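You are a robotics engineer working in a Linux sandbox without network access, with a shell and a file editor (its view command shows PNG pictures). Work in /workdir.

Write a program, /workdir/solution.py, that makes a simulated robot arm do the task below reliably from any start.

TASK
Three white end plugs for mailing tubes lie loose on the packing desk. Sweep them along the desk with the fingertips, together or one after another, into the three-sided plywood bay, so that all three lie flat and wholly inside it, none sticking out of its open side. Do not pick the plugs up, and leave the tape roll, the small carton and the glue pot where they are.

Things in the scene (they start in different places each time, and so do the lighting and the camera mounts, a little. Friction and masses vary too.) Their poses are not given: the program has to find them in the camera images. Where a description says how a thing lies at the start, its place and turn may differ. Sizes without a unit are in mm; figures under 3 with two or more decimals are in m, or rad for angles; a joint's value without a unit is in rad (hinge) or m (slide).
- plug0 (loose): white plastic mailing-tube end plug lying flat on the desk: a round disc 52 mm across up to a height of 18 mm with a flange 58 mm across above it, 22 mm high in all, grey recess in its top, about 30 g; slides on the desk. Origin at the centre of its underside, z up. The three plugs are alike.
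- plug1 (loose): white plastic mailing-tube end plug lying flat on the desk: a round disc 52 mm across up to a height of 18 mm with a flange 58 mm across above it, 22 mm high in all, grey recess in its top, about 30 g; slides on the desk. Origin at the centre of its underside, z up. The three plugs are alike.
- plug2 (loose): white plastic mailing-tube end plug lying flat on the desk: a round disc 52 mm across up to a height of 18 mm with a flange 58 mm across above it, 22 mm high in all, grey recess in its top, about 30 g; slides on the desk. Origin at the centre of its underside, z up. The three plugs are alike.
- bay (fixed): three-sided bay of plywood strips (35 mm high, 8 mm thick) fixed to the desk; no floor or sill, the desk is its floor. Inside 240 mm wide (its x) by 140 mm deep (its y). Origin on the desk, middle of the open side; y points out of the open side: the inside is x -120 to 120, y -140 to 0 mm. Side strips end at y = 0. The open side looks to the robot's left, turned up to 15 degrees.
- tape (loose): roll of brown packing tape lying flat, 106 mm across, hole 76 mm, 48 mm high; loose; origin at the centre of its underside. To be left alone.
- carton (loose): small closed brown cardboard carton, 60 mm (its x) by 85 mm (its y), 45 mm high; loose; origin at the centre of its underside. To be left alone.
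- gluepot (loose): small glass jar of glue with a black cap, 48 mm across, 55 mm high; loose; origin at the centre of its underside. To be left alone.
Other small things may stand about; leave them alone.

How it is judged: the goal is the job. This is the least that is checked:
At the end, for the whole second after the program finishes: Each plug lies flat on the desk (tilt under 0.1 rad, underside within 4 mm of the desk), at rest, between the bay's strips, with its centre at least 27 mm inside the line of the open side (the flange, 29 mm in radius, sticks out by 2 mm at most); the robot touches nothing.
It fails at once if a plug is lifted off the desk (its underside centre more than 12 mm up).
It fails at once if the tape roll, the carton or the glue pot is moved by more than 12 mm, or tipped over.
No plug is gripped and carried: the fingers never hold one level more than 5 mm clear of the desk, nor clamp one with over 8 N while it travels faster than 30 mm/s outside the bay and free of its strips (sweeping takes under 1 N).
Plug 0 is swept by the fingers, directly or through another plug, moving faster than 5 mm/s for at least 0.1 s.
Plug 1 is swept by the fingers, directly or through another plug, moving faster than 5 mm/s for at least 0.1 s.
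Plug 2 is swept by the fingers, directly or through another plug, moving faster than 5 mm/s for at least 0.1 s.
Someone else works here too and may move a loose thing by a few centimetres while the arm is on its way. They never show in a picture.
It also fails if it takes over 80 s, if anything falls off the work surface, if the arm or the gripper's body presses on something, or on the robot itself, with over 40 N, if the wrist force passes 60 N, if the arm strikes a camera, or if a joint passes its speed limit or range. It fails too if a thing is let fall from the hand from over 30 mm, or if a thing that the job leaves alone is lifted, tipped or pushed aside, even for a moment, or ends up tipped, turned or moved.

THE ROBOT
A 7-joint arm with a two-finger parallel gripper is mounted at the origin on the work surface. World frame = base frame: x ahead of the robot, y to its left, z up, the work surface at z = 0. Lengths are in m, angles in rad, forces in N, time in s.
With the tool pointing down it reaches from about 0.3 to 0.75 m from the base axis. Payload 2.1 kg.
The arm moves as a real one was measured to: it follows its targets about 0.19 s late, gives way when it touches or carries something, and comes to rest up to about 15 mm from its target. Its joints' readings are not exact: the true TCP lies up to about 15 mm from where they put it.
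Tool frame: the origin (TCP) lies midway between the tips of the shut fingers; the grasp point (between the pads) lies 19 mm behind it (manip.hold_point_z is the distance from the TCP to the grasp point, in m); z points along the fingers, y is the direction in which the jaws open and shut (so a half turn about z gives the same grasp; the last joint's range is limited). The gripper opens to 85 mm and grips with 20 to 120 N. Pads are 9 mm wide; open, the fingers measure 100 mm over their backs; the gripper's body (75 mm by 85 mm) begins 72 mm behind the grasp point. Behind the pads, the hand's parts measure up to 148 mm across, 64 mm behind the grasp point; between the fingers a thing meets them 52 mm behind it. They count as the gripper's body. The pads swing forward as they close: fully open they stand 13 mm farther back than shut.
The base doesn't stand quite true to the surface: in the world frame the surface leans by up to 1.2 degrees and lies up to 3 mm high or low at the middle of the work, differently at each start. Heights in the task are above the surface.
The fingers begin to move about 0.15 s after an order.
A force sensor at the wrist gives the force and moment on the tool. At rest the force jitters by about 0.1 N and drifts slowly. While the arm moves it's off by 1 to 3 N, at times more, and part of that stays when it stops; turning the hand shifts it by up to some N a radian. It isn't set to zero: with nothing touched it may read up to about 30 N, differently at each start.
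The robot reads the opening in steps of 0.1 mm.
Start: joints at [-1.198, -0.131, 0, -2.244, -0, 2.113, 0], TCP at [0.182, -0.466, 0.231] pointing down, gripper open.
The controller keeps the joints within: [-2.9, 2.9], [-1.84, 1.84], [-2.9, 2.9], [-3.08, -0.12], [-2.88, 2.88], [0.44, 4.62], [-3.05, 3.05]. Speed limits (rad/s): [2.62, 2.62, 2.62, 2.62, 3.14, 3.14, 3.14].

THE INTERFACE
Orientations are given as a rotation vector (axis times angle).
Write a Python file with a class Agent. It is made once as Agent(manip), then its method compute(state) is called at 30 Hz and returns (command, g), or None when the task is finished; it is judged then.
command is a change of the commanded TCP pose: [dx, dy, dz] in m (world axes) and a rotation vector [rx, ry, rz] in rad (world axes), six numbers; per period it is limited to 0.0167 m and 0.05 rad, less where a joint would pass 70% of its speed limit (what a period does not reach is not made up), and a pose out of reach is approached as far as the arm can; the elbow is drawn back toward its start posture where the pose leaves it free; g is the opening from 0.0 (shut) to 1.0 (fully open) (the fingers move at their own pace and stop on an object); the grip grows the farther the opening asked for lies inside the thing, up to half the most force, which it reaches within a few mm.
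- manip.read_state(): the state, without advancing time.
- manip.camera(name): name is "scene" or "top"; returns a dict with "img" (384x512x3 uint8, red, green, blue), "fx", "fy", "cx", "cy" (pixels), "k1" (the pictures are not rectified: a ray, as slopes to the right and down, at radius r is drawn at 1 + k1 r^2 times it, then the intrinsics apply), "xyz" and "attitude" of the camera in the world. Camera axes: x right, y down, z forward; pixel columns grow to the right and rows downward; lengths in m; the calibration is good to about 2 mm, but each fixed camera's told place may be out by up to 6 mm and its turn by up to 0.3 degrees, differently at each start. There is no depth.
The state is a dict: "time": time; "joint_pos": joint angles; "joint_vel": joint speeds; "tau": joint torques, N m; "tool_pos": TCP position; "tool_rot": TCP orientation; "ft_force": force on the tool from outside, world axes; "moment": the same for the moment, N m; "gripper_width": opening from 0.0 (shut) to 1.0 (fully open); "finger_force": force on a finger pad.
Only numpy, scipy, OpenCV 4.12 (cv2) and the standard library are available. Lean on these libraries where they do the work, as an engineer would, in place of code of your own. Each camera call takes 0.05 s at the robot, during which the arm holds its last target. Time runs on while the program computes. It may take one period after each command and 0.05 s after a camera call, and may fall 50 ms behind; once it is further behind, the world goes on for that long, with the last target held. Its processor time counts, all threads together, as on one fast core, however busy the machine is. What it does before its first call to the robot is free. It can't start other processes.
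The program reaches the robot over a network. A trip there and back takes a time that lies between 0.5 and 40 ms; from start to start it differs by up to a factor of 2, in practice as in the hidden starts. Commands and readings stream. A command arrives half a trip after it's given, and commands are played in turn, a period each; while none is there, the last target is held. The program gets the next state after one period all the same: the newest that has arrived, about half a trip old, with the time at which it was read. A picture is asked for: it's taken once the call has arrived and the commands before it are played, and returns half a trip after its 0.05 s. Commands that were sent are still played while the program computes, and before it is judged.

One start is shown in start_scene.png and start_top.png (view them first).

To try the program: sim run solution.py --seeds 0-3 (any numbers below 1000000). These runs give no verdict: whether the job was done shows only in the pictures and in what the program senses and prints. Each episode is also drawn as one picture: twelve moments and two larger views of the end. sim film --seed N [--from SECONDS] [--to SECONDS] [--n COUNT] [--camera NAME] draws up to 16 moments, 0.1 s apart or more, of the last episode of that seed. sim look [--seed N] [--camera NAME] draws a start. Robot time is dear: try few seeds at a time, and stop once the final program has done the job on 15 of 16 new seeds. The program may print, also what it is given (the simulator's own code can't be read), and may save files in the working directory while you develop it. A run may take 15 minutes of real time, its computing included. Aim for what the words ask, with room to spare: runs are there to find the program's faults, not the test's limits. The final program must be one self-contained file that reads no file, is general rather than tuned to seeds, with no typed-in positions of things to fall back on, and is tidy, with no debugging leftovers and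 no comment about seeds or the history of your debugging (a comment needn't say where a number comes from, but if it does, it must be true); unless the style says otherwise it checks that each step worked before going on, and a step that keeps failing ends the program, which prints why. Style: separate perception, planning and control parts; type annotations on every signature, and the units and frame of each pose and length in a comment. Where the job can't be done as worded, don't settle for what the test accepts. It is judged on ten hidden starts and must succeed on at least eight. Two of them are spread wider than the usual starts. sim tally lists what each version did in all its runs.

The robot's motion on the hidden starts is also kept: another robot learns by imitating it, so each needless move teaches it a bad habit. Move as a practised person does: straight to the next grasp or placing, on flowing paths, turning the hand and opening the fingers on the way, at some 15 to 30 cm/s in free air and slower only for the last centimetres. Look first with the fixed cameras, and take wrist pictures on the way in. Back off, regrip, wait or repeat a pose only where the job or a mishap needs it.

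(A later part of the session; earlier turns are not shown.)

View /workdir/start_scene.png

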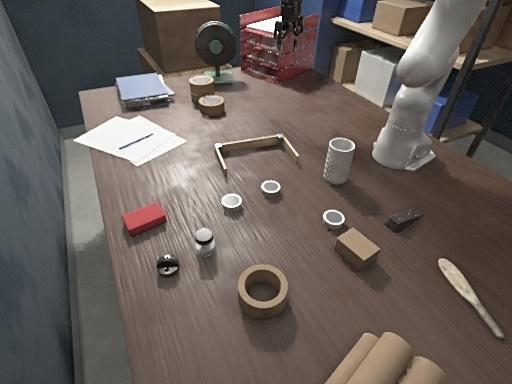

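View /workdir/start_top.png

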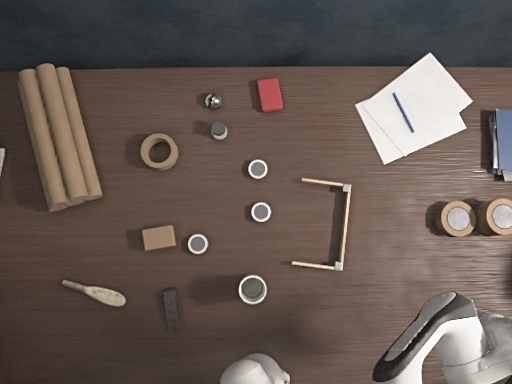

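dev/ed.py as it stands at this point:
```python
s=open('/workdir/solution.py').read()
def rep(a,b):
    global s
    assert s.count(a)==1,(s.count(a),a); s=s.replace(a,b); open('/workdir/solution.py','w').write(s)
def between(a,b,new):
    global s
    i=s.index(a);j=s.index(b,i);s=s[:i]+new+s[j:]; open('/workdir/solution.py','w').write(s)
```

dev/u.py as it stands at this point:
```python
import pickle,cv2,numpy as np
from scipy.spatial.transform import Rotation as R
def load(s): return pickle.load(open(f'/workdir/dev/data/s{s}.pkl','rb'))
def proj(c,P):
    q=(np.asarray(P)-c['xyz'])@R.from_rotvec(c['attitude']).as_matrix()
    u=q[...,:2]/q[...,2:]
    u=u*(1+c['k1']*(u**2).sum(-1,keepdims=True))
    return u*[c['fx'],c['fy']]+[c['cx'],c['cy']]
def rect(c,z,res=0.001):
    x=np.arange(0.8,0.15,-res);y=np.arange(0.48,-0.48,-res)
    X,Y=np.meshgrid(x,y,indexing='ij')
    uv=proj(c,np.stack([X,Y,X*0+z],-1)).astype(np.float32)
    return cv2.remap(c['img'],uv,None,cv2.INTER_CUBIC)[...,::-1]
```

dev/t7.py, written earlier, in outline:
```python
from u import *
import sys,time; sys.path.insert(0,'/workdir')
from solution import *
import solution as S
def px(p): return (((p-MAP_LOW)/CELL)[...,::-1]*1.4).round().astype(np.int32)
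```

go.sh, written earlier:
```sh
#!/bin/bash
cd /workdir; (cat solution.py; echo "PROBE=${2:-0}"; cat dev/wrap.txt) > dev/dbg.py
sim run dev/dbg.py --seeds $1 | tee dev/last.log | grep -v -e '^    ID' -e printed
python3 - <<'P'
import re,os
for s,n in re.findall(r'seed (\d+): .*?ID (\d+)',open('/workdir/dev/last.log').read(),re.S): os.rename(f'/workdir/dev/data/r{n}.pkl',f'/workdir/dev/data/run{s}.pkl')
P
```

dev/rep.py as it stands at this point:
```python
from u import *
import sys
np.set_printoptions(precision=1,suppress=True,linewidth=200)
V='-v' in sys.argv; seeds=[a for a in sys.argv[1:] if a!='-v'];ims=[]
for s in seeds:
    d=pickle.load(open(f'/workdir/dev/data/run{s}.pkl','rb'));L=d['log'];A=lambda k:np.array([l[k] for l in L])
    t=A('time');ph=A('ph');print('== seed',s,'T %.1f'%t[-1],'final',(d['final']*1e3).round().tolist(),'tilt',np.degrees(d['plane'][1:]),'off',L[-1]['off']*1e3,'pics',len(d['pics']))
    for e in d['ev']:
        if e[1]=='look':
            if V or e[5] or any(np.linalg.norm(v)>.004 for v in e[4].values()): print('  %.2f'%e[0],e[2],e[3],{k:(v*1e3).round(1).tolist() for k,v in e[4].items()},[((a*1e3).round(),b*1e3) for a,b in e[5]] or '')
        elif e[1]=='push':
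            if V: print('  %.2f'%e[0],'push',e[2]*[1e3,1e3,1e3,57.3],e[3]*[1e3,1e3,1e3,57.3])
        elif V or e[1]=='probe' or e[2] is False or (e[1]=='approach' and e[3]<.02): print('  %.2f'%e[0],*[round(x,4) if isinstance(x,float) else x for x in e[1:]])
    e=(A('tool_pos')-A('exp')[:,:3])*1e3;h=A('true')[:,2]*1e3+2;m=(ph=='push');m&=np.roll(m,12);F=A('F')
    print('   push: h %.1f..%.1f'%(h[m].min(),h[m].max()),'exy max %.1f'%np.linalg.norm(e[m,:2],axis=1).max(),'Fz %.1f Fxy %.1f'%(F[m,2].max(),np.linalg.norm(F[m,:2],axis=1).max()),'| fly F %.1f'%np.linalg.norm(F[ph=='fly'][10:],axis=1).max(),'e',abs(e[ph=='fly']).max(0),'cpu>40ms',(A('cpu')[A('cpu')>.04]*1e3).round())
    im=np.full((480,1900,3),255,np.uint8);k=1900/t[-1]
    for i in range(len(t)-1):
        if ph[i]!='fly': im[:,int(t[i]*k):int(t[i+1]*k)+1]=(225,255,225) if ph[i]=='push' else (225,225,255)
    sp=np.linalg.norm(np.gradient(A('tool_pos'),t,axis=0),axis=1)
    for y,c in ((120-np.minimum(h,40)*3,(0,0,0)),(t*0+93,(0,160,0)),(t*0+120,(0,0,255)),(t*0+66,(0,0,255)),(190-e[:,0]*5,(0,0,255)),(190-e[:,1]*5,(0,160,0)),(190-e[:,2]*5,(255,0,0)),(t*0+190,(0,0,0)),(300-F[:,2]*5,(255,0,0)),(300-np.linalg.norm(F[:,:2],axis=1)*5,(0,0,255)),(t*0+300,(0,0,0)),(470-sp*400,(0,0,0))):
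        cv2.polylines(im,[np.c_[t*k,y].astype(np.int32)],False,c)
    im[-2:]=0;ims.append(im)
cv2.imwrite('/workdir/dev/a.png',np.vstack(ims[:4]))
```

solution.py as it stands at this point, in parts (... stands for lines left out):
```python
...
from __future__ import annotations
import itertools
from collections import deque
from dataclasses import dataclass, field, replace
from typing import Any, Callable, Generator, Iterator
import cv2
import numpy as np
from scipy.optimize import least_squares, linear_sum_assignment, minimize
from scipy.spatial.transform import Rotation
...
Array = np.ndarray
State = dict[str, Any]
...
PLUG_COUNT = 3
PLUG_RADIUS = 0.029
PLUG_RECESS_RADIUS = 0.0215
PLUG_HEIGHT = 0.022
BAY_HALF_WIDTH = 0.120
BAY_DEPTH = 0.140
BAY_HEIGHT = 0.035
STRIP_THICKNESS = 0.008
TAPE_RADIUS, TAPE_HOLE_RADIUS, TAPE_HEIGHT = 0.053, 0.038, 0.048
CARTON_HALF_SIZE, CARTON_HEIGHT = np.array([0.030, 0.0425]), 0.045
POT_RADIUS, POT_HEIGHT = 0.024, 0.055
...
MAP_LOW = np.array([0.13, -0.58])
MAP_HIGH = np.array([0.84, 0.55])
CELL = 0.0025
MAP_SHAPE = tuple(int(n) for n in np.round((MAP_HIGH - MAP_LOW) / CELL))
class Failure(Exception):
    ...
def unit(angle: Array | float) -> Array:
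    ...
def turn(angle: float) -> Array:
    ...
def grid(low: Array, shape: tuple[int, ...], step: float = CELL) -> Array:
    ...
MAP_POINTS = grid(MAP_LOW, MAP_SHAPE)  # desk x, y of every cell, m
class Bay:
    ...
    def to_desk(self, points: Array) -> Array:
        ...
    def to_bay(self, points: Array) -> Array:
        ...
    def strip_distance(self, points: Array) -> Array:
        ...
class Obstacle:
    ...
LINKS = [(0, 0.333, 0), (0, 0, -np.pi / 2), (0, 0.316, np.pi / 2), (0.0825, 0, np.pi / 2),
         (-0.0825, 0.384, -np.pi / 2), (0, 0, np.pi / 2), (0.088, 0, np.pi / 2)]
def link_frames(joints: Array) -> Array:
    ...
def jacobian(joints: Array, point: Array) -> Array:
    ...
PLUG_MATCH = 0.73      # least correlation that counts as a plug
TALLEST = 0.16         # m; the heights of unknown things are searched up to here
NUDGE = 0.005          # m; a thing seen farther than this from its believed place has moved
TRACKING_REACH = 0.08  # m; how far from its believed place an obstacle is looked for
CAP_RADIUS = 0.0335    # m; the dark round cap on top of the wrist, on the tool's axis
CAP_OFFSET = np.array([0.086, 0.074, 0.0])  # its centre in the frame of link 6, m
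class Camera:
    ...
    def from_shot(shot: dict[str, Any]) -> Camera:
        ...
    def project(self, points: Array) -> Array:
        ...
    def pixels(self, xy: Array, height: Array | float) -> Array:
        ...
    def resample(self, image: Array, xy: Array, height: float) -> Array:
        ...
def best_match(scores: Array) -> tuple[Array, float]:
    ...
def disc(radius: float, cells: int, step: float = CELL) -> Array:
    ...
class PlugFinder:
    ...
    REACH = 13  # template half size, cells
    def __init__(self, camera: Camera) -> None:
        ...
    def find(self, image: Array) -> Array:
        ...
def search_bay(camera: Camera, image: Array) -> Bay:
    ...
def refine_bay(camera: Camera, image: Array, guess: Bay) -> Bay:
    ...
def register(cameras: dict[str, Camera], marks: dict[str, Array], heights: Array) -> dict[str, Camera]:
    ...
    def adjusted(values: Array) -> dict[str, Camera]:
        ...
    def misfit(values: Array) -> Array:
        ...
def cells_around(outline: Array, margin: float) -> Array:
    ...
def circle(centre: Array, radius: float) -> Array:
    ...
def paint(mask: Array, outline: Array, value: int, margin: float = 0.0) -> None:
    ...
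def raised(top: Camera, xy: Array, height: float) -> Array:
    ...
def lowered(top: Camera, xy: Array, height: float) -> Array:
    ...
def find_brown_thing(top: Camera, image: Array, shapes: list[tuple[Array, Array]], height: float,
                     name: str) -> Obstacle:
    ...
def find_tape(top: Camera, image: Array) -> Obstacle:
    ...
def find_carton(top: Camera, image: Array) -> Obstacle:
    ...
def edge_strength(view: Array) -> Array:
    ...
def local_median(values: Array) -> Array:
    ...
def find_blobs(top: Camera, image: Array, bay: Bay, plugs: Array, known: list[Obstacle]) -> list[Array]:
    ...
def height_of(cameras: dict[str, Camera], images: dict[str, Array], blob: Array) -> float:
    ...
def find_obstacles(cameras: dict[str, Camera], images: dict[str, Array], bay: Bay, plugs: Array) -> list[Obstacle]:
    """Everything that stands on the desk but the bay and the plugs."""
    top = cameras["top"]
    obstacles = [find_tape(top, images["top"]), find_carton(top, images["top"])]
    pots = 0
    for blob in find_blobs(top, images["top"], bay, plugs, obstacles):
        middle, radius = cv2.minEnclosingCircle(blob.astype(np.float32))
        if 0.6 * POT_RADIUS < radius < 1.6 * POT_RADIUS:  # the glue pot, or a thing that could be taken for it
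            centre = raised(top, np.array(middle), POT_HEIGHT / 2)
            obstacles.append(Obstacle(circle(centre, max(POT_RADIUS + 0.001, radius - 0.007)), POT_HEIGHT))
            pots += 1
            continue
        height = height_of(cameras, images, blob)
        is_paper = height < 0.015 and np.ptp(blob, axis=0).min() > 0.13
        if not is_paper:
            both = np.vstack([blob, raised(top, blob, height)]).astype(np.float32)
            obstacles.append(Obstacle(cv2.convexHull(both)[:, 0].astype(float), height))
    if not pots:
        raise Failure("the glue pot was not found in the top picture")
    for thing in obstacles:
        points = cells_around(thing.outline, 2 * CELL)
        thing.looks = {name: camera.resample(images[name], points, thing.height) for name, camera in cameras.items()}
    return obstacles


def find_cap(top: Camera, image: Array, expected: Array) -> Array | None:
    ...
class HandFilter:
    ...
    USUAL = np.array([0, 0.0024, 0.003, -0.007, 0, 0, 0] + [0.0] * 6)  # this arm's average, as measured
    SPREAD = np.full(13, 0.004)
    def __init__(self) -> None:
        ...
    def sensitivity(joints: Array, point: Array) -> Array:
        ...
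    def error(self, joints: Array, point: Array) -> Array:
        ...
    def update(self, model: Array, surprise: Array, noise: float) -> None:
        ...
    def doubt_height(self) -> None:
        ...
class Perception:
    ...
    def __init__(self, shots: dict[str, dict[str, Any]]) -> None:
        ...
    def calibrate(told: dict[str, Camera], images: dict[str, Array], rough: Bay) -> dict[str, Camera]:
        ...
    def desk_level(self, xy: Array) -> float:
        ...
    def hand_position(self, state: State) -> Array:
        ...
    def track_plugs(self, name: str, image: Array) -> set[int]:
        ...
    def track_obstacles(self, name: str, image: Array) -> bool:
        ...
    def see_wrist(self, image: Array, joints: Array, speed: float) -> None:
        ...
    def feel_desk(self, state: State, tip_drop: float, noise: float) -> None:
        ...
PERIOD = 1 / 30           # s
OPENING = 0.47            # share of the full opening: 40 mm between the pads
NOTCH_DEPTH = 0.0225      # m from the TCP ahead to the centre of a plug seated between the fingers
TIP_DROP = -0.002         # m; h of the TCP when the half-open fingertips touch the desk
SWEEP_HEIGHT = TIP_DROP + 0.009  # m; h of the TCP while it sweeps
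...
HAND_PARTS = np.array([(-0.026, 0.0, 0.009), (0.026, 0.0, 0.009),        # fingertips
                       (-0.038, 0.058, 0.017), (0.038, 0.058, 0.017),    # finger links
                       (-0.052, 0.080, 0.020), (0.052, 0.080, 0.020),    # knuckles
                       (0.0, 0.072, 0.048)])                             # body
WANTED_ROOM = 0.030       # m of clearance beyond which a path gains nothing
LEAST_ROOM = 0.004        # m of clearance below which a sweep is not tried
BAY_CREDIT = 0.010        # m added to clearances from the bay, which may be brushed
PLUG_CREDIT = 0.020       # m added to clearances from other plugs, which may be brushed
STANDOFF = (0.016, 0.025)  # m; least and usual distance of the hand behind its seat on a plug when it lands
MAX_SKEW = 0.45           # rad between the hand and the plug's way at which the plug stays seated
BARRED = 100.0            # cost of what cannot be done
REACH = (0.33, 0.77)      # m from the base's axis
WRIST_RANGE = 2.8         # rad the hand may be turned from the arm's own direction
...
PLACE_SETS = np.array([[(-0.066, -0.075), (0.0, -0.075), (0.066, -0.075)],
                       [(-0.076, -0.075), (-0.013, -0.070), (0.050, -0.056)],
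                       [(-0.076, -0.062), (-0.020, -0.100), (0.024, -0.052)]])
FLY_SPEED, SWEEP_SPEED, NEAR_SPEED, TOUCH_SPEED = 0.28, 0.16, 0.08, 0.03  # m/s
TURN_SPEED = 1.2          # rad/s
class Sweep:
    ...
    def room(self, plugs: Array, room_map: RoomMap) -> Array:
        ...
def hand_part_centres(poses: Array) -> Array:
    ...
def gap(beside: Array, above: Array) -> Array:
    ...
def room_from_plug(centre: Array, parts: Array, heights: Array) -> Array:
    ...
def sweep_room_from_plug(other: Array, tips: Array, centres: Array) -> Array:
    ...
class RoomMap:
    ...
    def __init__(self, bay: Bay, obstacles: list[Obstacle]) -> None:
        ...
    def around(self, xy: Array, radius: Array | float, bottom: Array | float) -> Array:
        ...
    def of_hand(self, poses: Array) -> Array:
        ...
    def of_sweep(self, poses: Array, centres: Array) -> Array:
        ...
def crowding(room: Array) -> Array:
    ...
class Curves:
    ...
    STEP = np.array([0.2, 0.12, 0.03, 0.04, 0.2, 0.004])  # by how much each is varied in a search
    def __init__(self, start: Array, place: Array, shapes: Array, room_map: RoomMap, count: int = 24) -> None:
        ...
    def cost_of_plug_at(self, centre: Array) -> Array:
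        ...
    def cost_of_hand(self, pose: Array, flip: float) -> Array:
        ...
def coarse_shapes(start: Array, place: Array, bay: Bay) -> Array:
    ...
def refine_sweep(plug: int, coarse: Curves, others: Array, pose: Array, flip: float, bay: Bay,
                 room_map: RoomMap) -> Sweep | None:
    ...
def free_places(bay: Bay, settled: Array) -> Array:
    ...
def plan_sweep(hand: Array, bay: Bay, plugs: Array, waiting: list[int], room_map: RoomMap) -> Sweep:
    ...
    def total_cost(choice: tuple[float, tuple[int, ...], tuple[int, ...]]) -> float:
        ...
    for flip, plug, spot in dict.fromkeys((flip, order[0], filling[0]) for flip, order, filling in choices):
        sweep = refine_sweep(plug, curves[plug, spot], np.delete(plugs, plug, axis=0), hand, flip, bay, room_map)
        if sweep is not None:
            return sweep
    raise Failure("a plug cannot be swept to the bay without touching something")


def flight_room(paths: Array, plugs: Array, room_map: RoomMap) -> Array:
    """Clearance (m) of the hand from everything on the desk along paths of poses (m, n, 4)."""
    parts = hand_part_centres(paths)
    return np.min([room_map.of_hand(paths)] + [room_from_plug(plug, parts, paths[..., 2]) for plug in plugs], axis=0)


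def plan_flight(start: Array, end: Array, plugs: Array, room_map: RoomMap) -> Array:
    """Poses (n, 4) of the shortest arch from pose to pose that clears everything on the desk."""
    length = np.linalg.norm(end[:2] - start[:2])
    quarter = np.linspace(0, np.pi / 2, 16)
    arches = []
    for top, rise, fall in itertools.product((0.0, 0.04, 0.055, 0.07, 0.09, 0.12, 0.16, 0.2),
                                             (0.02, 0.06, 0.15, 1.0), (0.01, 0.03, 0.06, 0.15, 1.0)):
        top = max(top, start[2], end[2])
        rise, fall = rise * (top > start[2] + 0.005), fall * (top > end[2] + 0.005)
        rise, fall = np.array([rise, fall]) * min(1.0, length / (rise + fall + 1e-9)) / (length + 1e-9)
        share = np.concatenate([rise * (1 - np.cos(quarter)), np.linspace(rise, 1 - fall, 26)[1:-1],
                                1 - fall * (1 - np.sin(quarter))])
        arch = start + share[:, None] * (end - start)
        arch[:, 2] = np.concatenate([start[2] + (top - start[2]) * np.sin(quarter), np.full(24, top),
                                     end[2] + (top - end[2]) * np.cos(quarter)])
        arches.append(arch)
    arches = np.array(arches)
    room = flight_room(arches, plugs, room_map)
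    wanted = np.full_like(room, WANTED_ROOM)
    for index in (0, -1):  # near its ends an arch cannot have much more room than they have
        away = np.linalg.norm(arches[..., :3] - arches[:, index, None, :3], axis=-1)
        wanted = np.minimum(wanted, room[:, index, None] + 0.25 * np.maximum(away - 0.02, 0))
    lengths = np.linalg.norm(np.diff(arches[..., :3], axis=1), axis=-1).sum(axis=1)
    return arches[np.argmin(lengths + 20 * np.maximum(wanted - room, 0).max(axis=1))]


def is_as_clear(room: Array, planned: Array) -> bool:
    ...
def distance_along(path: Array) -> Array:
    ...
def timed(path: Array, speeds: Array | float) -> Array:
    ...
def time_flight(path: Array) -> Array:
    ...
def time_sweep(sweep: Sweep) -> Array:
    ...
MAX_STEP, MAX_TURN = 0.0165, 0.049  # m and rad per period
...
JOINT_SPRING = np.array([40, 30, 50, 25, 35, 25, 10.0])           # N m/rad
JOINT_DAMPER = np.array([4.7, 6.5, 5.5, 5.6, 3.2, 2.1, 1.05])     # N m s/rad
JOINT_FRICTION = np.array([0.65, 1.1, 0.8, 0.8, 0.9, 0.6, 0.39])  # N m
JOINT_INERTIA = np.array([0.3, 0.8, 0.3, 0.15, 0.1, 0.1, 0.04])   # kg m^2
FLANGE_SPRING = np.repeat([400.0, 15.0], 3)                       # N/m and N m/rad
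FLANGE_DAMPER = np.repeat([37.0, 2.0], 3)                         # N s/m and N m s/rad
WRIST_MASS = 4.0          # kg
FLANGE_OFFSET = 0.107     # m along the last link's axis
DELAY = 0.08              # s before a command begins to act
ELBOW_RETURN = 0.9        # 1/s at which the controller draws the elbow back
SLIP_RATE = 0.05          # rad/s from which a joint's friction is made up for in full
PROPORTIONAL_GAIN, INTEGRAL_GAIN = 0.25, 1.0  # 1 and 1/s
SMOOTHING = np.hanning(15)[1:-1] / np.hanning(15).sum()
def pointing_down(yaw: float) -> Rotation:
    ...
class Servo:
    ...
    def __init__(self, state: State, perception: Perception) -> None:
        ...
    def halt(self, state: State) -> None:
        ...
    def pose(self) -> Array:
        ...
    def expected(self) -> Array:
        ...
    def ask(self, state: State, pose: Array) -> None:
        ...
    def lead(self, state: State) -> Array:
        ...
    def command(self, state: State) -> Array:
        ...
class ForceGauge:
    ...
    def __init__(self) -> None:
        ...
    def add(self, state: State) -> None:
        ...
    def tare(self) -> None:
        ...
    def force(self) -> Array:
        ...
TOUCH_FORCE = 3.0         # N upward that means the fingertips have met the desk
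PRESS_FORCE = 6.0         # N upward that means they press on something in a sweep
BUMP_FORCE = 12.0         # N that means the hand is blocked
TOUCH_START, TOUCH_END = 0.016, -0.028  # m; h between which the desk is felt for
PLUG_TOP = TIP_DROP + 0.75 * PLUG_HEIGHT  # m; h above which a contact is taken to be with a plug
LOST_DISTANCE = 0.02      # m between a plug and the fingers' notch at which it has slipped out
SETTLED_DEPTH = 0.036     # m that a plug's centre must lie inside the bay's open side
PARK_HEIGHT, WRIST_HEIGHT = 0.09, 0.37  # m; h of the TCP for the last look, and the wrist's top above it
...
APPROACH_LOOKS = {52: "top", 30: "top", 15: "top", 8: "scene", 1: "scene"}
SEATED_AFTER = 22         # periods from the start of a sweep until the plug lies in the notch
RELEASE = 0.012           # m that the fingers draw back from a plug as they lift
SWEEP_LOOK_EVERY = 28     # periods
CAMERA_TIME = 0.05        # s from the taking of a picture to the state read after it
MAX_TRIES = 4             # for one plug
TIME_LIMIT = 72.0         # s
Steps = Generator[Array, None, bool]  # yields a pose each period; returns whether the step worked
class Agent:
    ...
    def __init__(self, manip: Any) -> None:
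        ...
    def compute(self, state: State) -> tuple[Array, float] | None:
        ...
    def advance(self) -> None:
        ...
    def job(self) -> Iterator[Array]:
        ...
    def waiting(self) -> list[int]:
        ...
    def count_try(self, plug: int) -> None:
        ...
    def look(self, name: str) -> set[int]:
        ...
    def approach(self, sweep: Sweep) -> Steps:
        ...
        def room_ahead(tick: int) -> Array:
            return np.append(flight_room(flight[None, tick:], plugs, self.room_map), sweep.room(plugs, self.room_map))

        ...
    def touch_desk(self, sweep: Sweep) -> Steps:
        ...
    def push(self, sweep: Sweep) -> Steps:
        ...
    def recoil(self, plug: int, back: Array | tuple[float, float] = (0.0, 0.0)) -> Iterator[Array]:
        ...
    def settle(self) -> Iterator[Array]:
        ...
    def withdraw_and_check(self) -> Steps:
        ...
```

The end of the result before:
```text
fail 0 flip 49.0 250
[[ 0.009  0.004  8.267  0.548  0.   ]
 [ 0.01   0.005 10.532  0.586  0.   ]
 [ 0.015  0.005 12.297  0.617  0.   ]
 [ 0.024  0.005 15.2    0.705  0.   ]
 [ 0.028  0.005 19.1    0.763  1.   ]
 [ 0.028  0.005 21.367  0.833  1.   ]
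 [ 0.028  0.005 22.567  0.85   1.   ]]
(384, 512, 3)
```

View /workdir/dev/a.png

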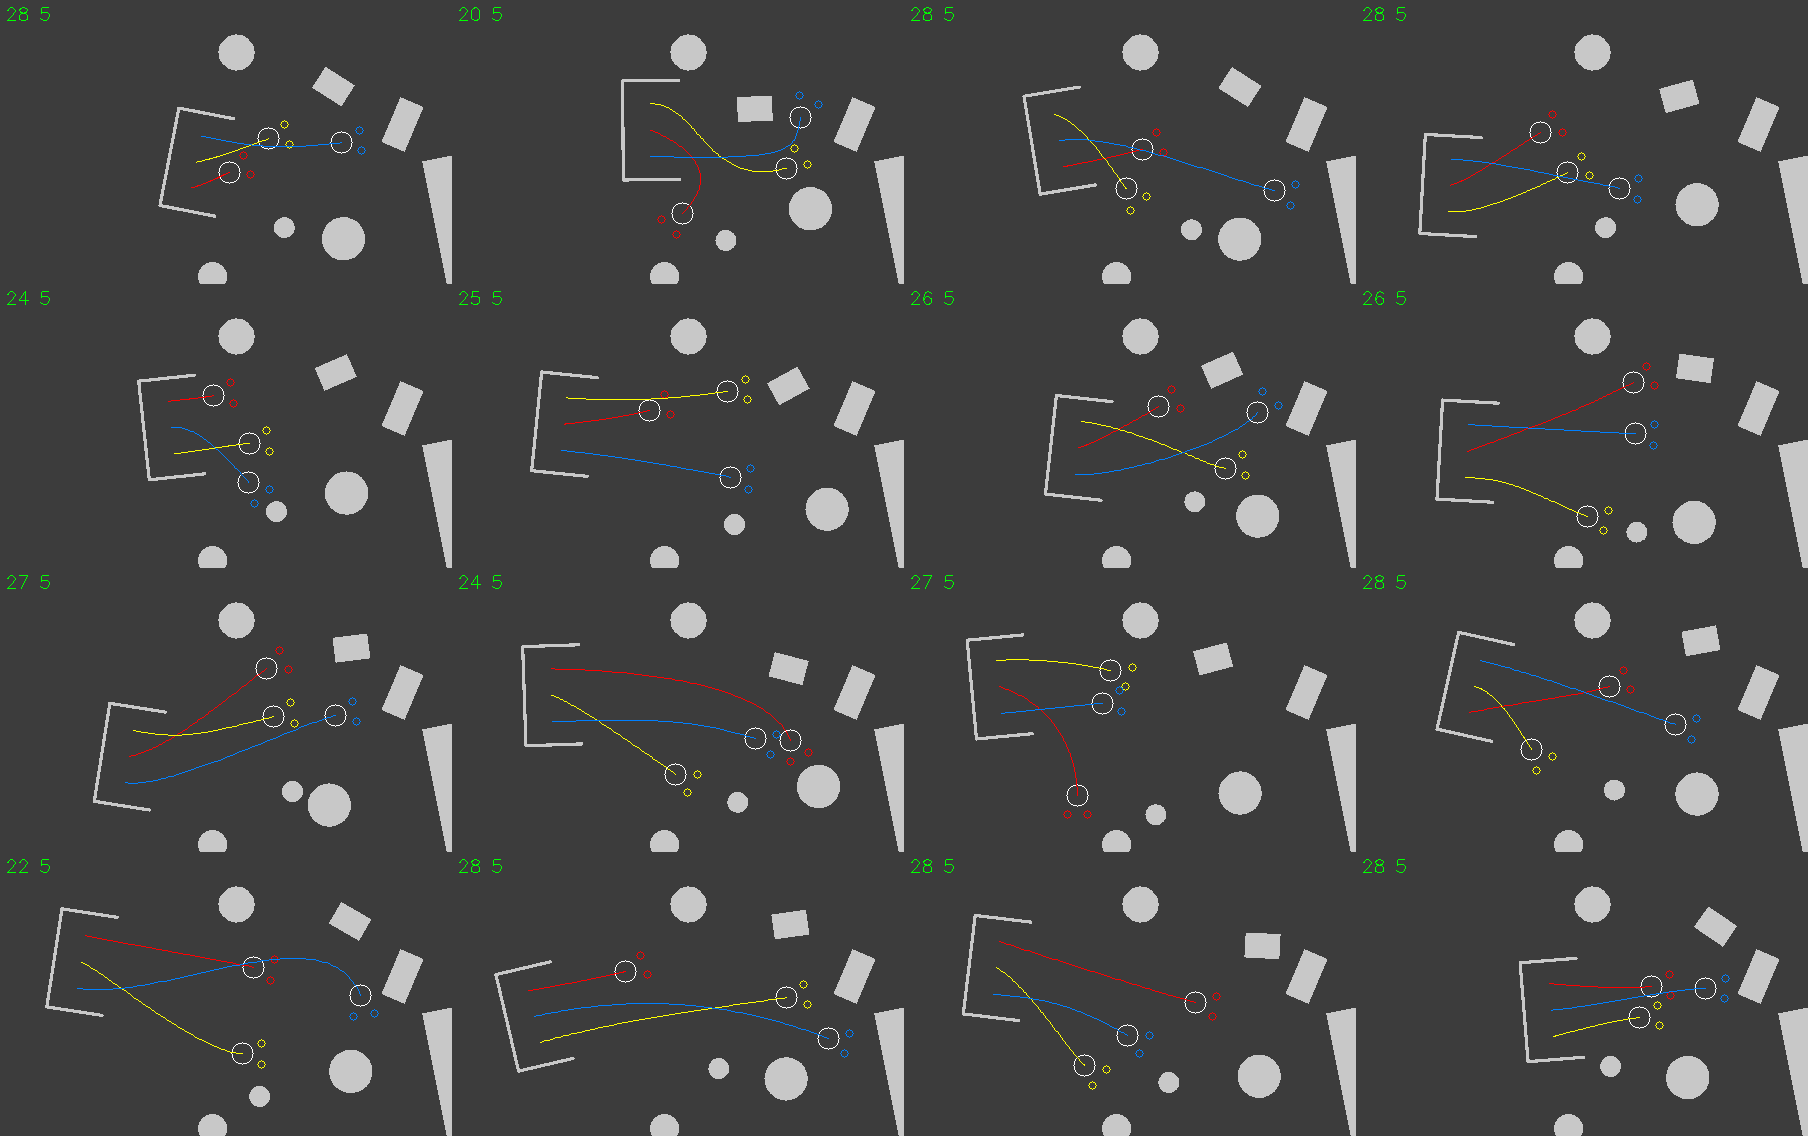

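```bash
cd /workdir/dev; python3 - <<'E'
from ed import *
between("def flight_room(","def plan_flight",'''def flight_room(paths: Array, plugs: Array, room_map: RoomMap) -> Array:
    """Clearances (1 + plugs, m, n), m, from the obstacles and from each plug along paths of poses (m, n, 4)."""
    parts = hand_part_centres(paths)
    return np.array([room_map.of_hand(paths)] + [room_from_plug(plug, parts, paths[..., 2]) for plug in plugs])


''')
rep("room[:, index, None] + 0.25","room[..., index, None] + 0.25")
rep("np.maximum(wanted - room, 0).max(axis=1))]","np.maximum(wanted - room, 0).max(axis=(0, 2)))]")
rep('''            return np.append(flight_room(flight[None, tick:], plugs, self.room_map), sweep.room(plugs, self.room_map))''','''            in_flight = flight_room(flight[None, tick:], plugs, self.room_map).min(axis=0)
            return np.append(in_flight, sweep.room(plugs, self.room_map))''')
E
cat > t14.py <<'E'
from u import *
import sys; sys.path.insert(0,'/workdir')
from solution import *
import solution as S
sh=[load(s)['top'] for s in range(16)];c=dict(sh[0],xyz=np.mean([x['xyz'] for x in sh],0),attitude=np.mean([x['attitude'] for x in sh],0));top=Camera.from_shot(c);o=[]
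bm=S.best_match;log=[]
def spy(x): r=bm(x);log.append(r[1]);return r
S.best_match=spy;sc=[]
def px(p): return (((p-MAP_LOW)/CELL)[...,::-1]*.85).round().astype(np.int32)
for s in range(100,140):
    im=cv2.imread(f'looks/{s}.png')[...,::-1].copy();r=[]
    def T(f,g=max): log.clear();x=f();r.append(g(log));return x
    bay=refine_bay(top,im,T(lambda:search_bay(top,im)));pl=T(lambda:PlugFinder(top).find(im),min);k=[T(lambda:find_tape(top,im)),T(lambda:find_carton(top,im))];bl=find_blobs(top,im,bay,pl,k);sc.append(r+[*bay.origin])
    v=cv2.resize(top.resample(im,MAP_POINTS,0.)[...,::-1],None,fx=.85,fy=.85)
    for t in k:cv2.polylines(v,[px(lowered(top,t.outline,t.height))],True,(0,255,0))
    for b in bl:cv2.polylines(v,[px(b)],True,(0,255,255) if .6*.024<cv2.minEnclosingCircle(b.astype(np.float32))[1]<1.6*.024 else (255,0,255))
    for p in pl:cv2.circle(v,tuple(px(p)),2,(0,0,255),-1)
    cv2.polylines(v,[px(lowered(top,bay.to_desk(np.array([[-.124,0],[-.124,-.144],[.124,-.144],[.124,0]])),.035))],False,(255,0,0));cv2.putText(v,str(s),(60,15),0,.5,(255,255,255));o.append(v)
print(np.min(sc,0),np.max(sc,0));cv2.imwrite('a.png',np.vstack([np.hstack(o[i*5:i*5+5]) for i in range(8)]))
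E
python3 t14.py
```

View /workdir/dev/a.png

```text
[ 0.78403103  0.90602243  0.76558375  0.92077827  0.4069798  -0.29496217] [ 0.86017519  0.96348459  0.86942345  0.95192677  0.64626729 -0.02910992]
```

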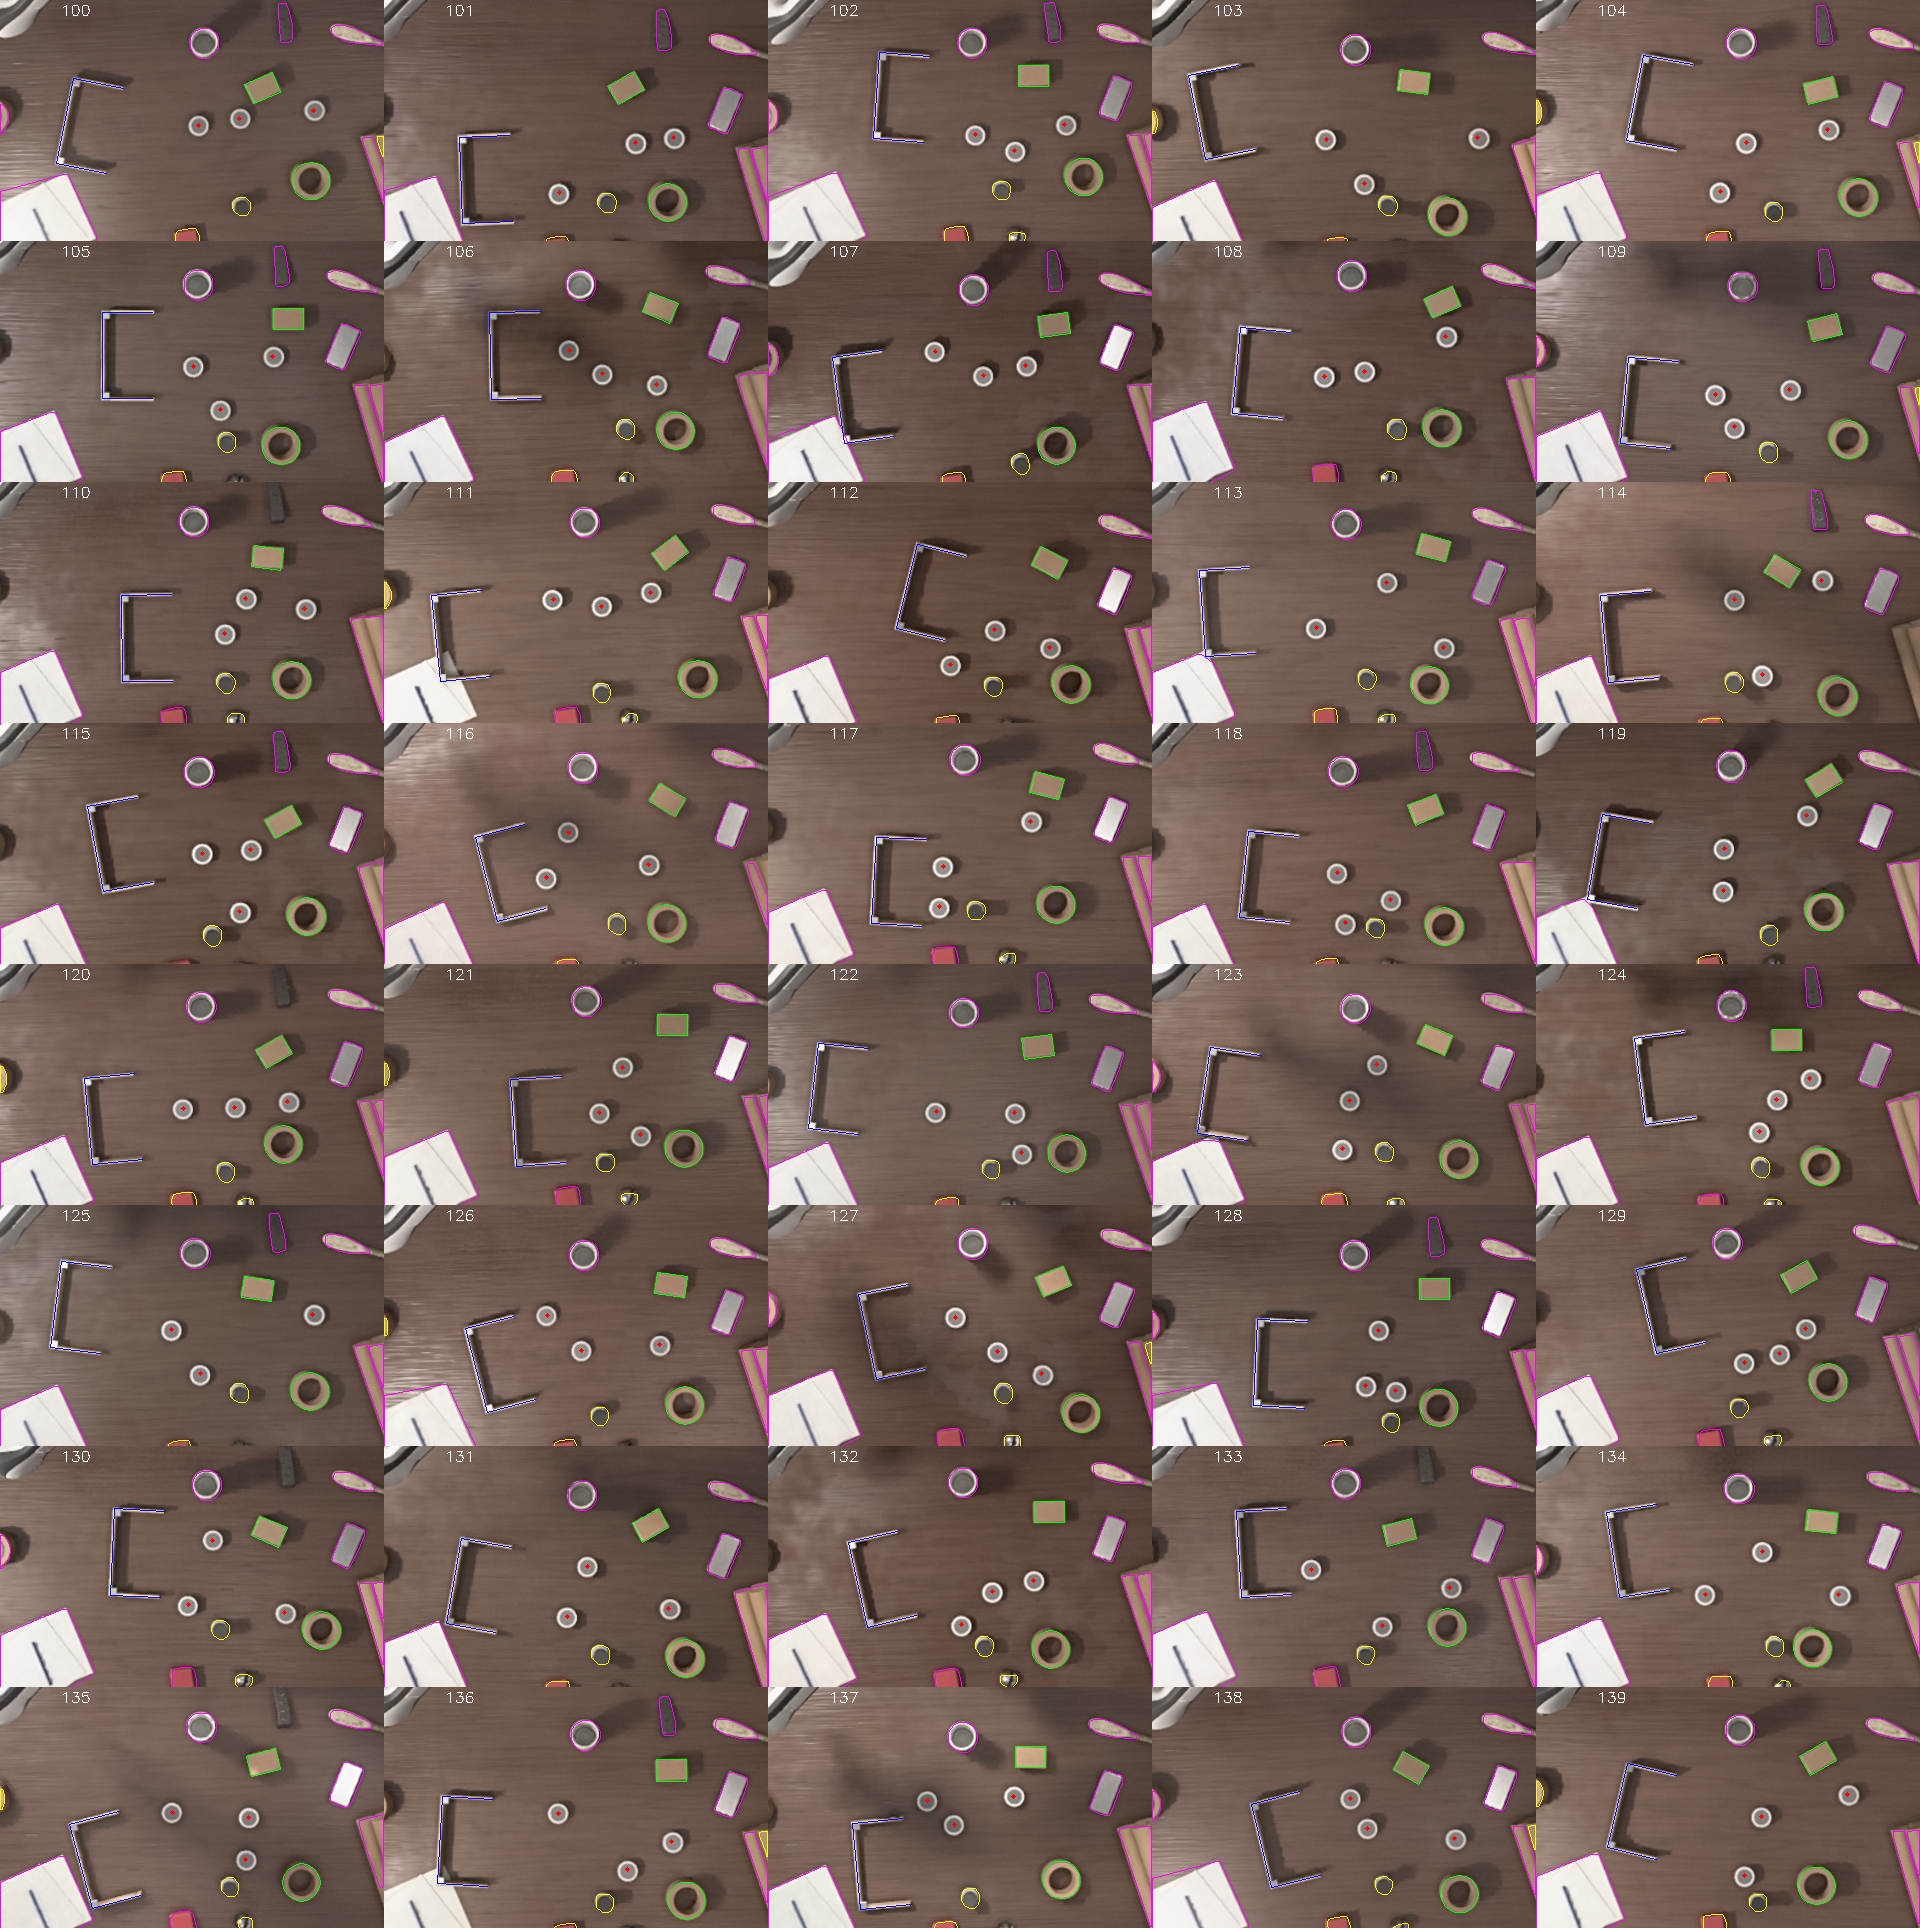

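```bash
cd /workdir/dev; python3 - <<'E'
from ed import *
rep("height < 0.015 and","height < 0.02 and")
E
for s in 122 117-118 112 114 111; do ./go.sh $s | grep -v -e drawn -e ' run$'; done; python3 rep.py 122 117 118 112 114 111; sim tally | tail -2
cat > trk.py <<'E'
from t7 import *
ims=[]
for s in sys.argv[1:]:
    d=pickle.load(open(f'data/run{s}.pkl','rb'));P=Perception({p['name']:p['shot'] for p in d['pics'][:2]});v=draw(P,d['pics'][0]['shot']['img'],[]);L=d['log'];rm=RoomMap(P.bay,P.obstacles);rm.credits[0]=1
    po=np.array([[*l['true'],l['exp'][3]] for l in L]);r=rm.of_hand(po[None])[0];rm.credits[:]=[0,1,1,1];rb=rm.of_hand(po[None])[0]
    for a,b,l in zip(po,po[1:],L):cv2.line(v,tuple(px(a[:2])),tuple(px(b[:2])),(0,0,255) if l['ph']=='push' else (255,200,0))
    for l,p in list(zip(L,po))[::12]:
        if l['ph']=='push':t=px(hand_part_centres(p)[:2]);cv2.line(v,tuple(t[0]),tuple(t[1]),(0,255,255))
    print(s,'least room: obstacles %.0f (%s) bay %.0f'%(r.min()*1e3,L[r.argmin()]['ph'],rb.min()*1e3),'q7 %.2f'%max(abs(l['joint_pos'][6]) for l in L));cv2.putText(v,s,(80,20),0,.6,(255,255,255));ims.append(v)
ims+=[v*0]*(-len(ims)%3);cv2.imwrite('b.png',np.vstack([np.hstack(ims[i:i+3]) for i in range(0,len(ims),3)]))
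E
python3 trk.py 122 117 118 112 114 111
```

View /workdir/dev/b.png

```text
seed 122: ran (23.83 s, 0.49 s of it while the program computed)
  peaks (forces smoothed over 0.04 s; joint_speed as a share of its limit): {'wrist_N': 11.78, 'joint_speed': 0.35}; upsets: ['plug0 was moved 25 mm at 3.1 s']
    Done: all three plugs were seen inside the bay.
seed 117: ran (17.54 s, 0.54 s of it while the program computed)
  peaks (forces smoothed over 0.04 s; joint_speed as a share of its limit): {'wrist_N': 12.46, 'joint_speed': 0.42}; upsets: ['plug0 was moved 29 mm at 2.2 s']
    Done: all three plugs were seen inside the bay.
seed 118: ran (18.24 s, 0.42 s of it while the program computed)
  peaks (forces smoothed over 0.04 s; joint_speed as a share of its limit): {'wrist_N': 12.77, 'joint_speed': 0.34}; upsets: ['plug0 was moved 15 mm at 2.9 s']
    Done: all three plugs were seen inside the bay.
seed 112: ran (19.39 s, 0.41 s of it while the program computed)
  peaks (forces smoothed over 0.04 s; joint_speed as a share of its limit): {'wrist_N': 7.18, 'joint_speed': 0.32}
    Done: all three plugs were seen inside the bay.
seed 114: ran (23.31 s, 0.35 s of it while the program computed)
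  peaks (forces smoothed over 0.04 s; joint_speed as a share of its limit): {'wrist_N': 14.79, 'joint_speed': 0.39}
    Done: all three plugs were seen inside the bay.
seed 111: ran (22.4 s, 0.38 s of it while the program computed)
  peaks (forces smoothed over 0.04 s; joint_speed as a share of its limit): {'wrist_N': 13.13, 'joint_speed': 0.3}
    Done: all three plugs were seen inside the bay.
== seed 122 T 22.5 final [[-2.0, -72.0], [64.0, -70.0], [-68.0, -71.0]] tilt [-0.  -0.2] off [-4.6  3.  -6.3] pics 27
  3.23 scene fly {0: [0.0, 0.3], 1: [-2.9, -24.6], 2: [0.0, -0.0]} 
  13.38 approach 2 0.0192
  15.08 top fly {0: [0.3, 0.3], 1: [-1.4, 5.0], 2: [0.1, 0.0]} 
  22.47 top out {0: [0.0, 0.0], 1: [-0.0, 0.0], 2: [-1.9, 3.9]} 
   push: h 6.8..10.6 exy max 4.3 Fz 2.2 Fxy 3.3 | fly F 4.4 e [ 4.7 11.5  5. ] cpu>40ms [483.  72.  50.]
== seed 117 T 16.2 final [[-4.0, -71.0], [62.0, -72.0], [-69.0, -71.0]] tilt [-0.3  1. ] off [-5.5  4.4 -3.4] pics 22
  2.71 top fly {0: [13.6, 26.0], 1: [-0.0, -0.0], 2: [0.0, -0.1]} 
  2.71 approach done False
  10.34 top fly {0: [-3.9, 3.9], 1: [-3.7, 3.2], 2: [0.0, 0.0]} 
  16.18 top out {0: [0.1, -0.0], 1: [-0.0, 0.0], 2: [-3.2, 3.8]} 
   push: h 7.0..10.9 exy max 3.8 Fz 1.8 Fxy 2.7 | fly F 4.6 e [13.2 18.4 15.2] cpu>40ms [432. 118.  62.  41.]
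== seed 118 T 16.9 final [[63.0, -71.0], [-2.0, -72.0], [-69.0, -70.0]] tilt [0.1 0.8] off [-4.8  4.  -2.6] pics 21
  3.08 scene fly {0: [-0.5, -0.2], 1: [0.7, -0.2], 2: [-14.2, 6.0]} 
  11.25 top fly {0: [-2.8, 4.0], 1: [-0.9, -0.2], 2: [0.1, 0.1]} 
  16.89 top out {0: [-0.0, -0.0], 1: [0.0, -0.0], 2: [-2.7, 5.1]} 
   push: h 7.0..10.8 exy max 4.8 Fz 2.3 Fxy 3.2 | fly F 4.0 e [4.8 8.6 4.3] cpu>40ms [425.  63.  45.]
== seed 112 T 18.0 final [[66.0, -70.0], [-1.0, -70.0], [-65.0, -73.0]] tilt [ 0.4 -0.4] off [-1.   3.5 -2.5] pics 23
  5.44 scene push {0: [-0.0, 0.0], 1: [-0.0, 0.1], 2: [0.0, 7.8]} 
  11.09 approach 1 0.0152
  11.96 top fly {0: [1.6, 4.9], 1: [0.0, -0.0]} 
  18.03 top out {0: [-0.0, -0.0], 1: [0.3, 4.6], 2: [-1.7, -0.7]} 
   push: h 6.5..10.1 exy max 5.0 Fz 3.1 Fxy 3.2 | fly F 3.9 e [6.  8.2 4.1] cpu>40ms [352.  73.  58.]
== seed 114 T 22.0 final [[-1.0, -71.0], [-65.0, -71.0], [65.0, -72.0]] tilt [ 0.3 -0.6] off [-4.4  2.3 -3.7] pics 27
   push: h 6.6..10.5 exy max 5.0 Fz 2.1 Fxy 3.4 | fly F 4.3 e [ 5.1 10.2  3.8] cpu>40ms [384.  68.  48.]
== seed 111 T 21.0 final [[-1.0, -73.0], [65.0, -71.0], [-68.0, -73.0]] tilt [ 0.2 -0.4] off [-3.7  0.8 -7.7] pics 27
  13.85 top fly {0: [0.3, -0.1], 1: [-1.8, 3.8], 2: [0.0, 0.0]} 
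   push: h 7.2..10.4 exy max 4.6 Fz 2.8 Fxy 3.3 | fly F 4.6 e [6.3 8.  6.3] cpu>40ms [381.  58.  44.]
version 7, dev/dbg.py: 6 runs, on seeds 111-112,114,117-118,122; peak wrist force 15 N, highest fall 0 mm, largest shift of a thing to be left alone 0 mm
The program as it stands hasn't run.
122 least room: obstacles 17 (push) bay 16 q7 2.18
117 least room: obstacles 23 (push) bay 16 q7 2.38
118 least room: obstacles 22 (push) bay 12 q7 2.18
112 least room: obstacles 13 (push) bay 18 q7 1.80
114 least room: obstacles 24 (push) bay 16 q7 2.66
111 least room: obstacles 24 (push) bay 15 q7 2.55
```

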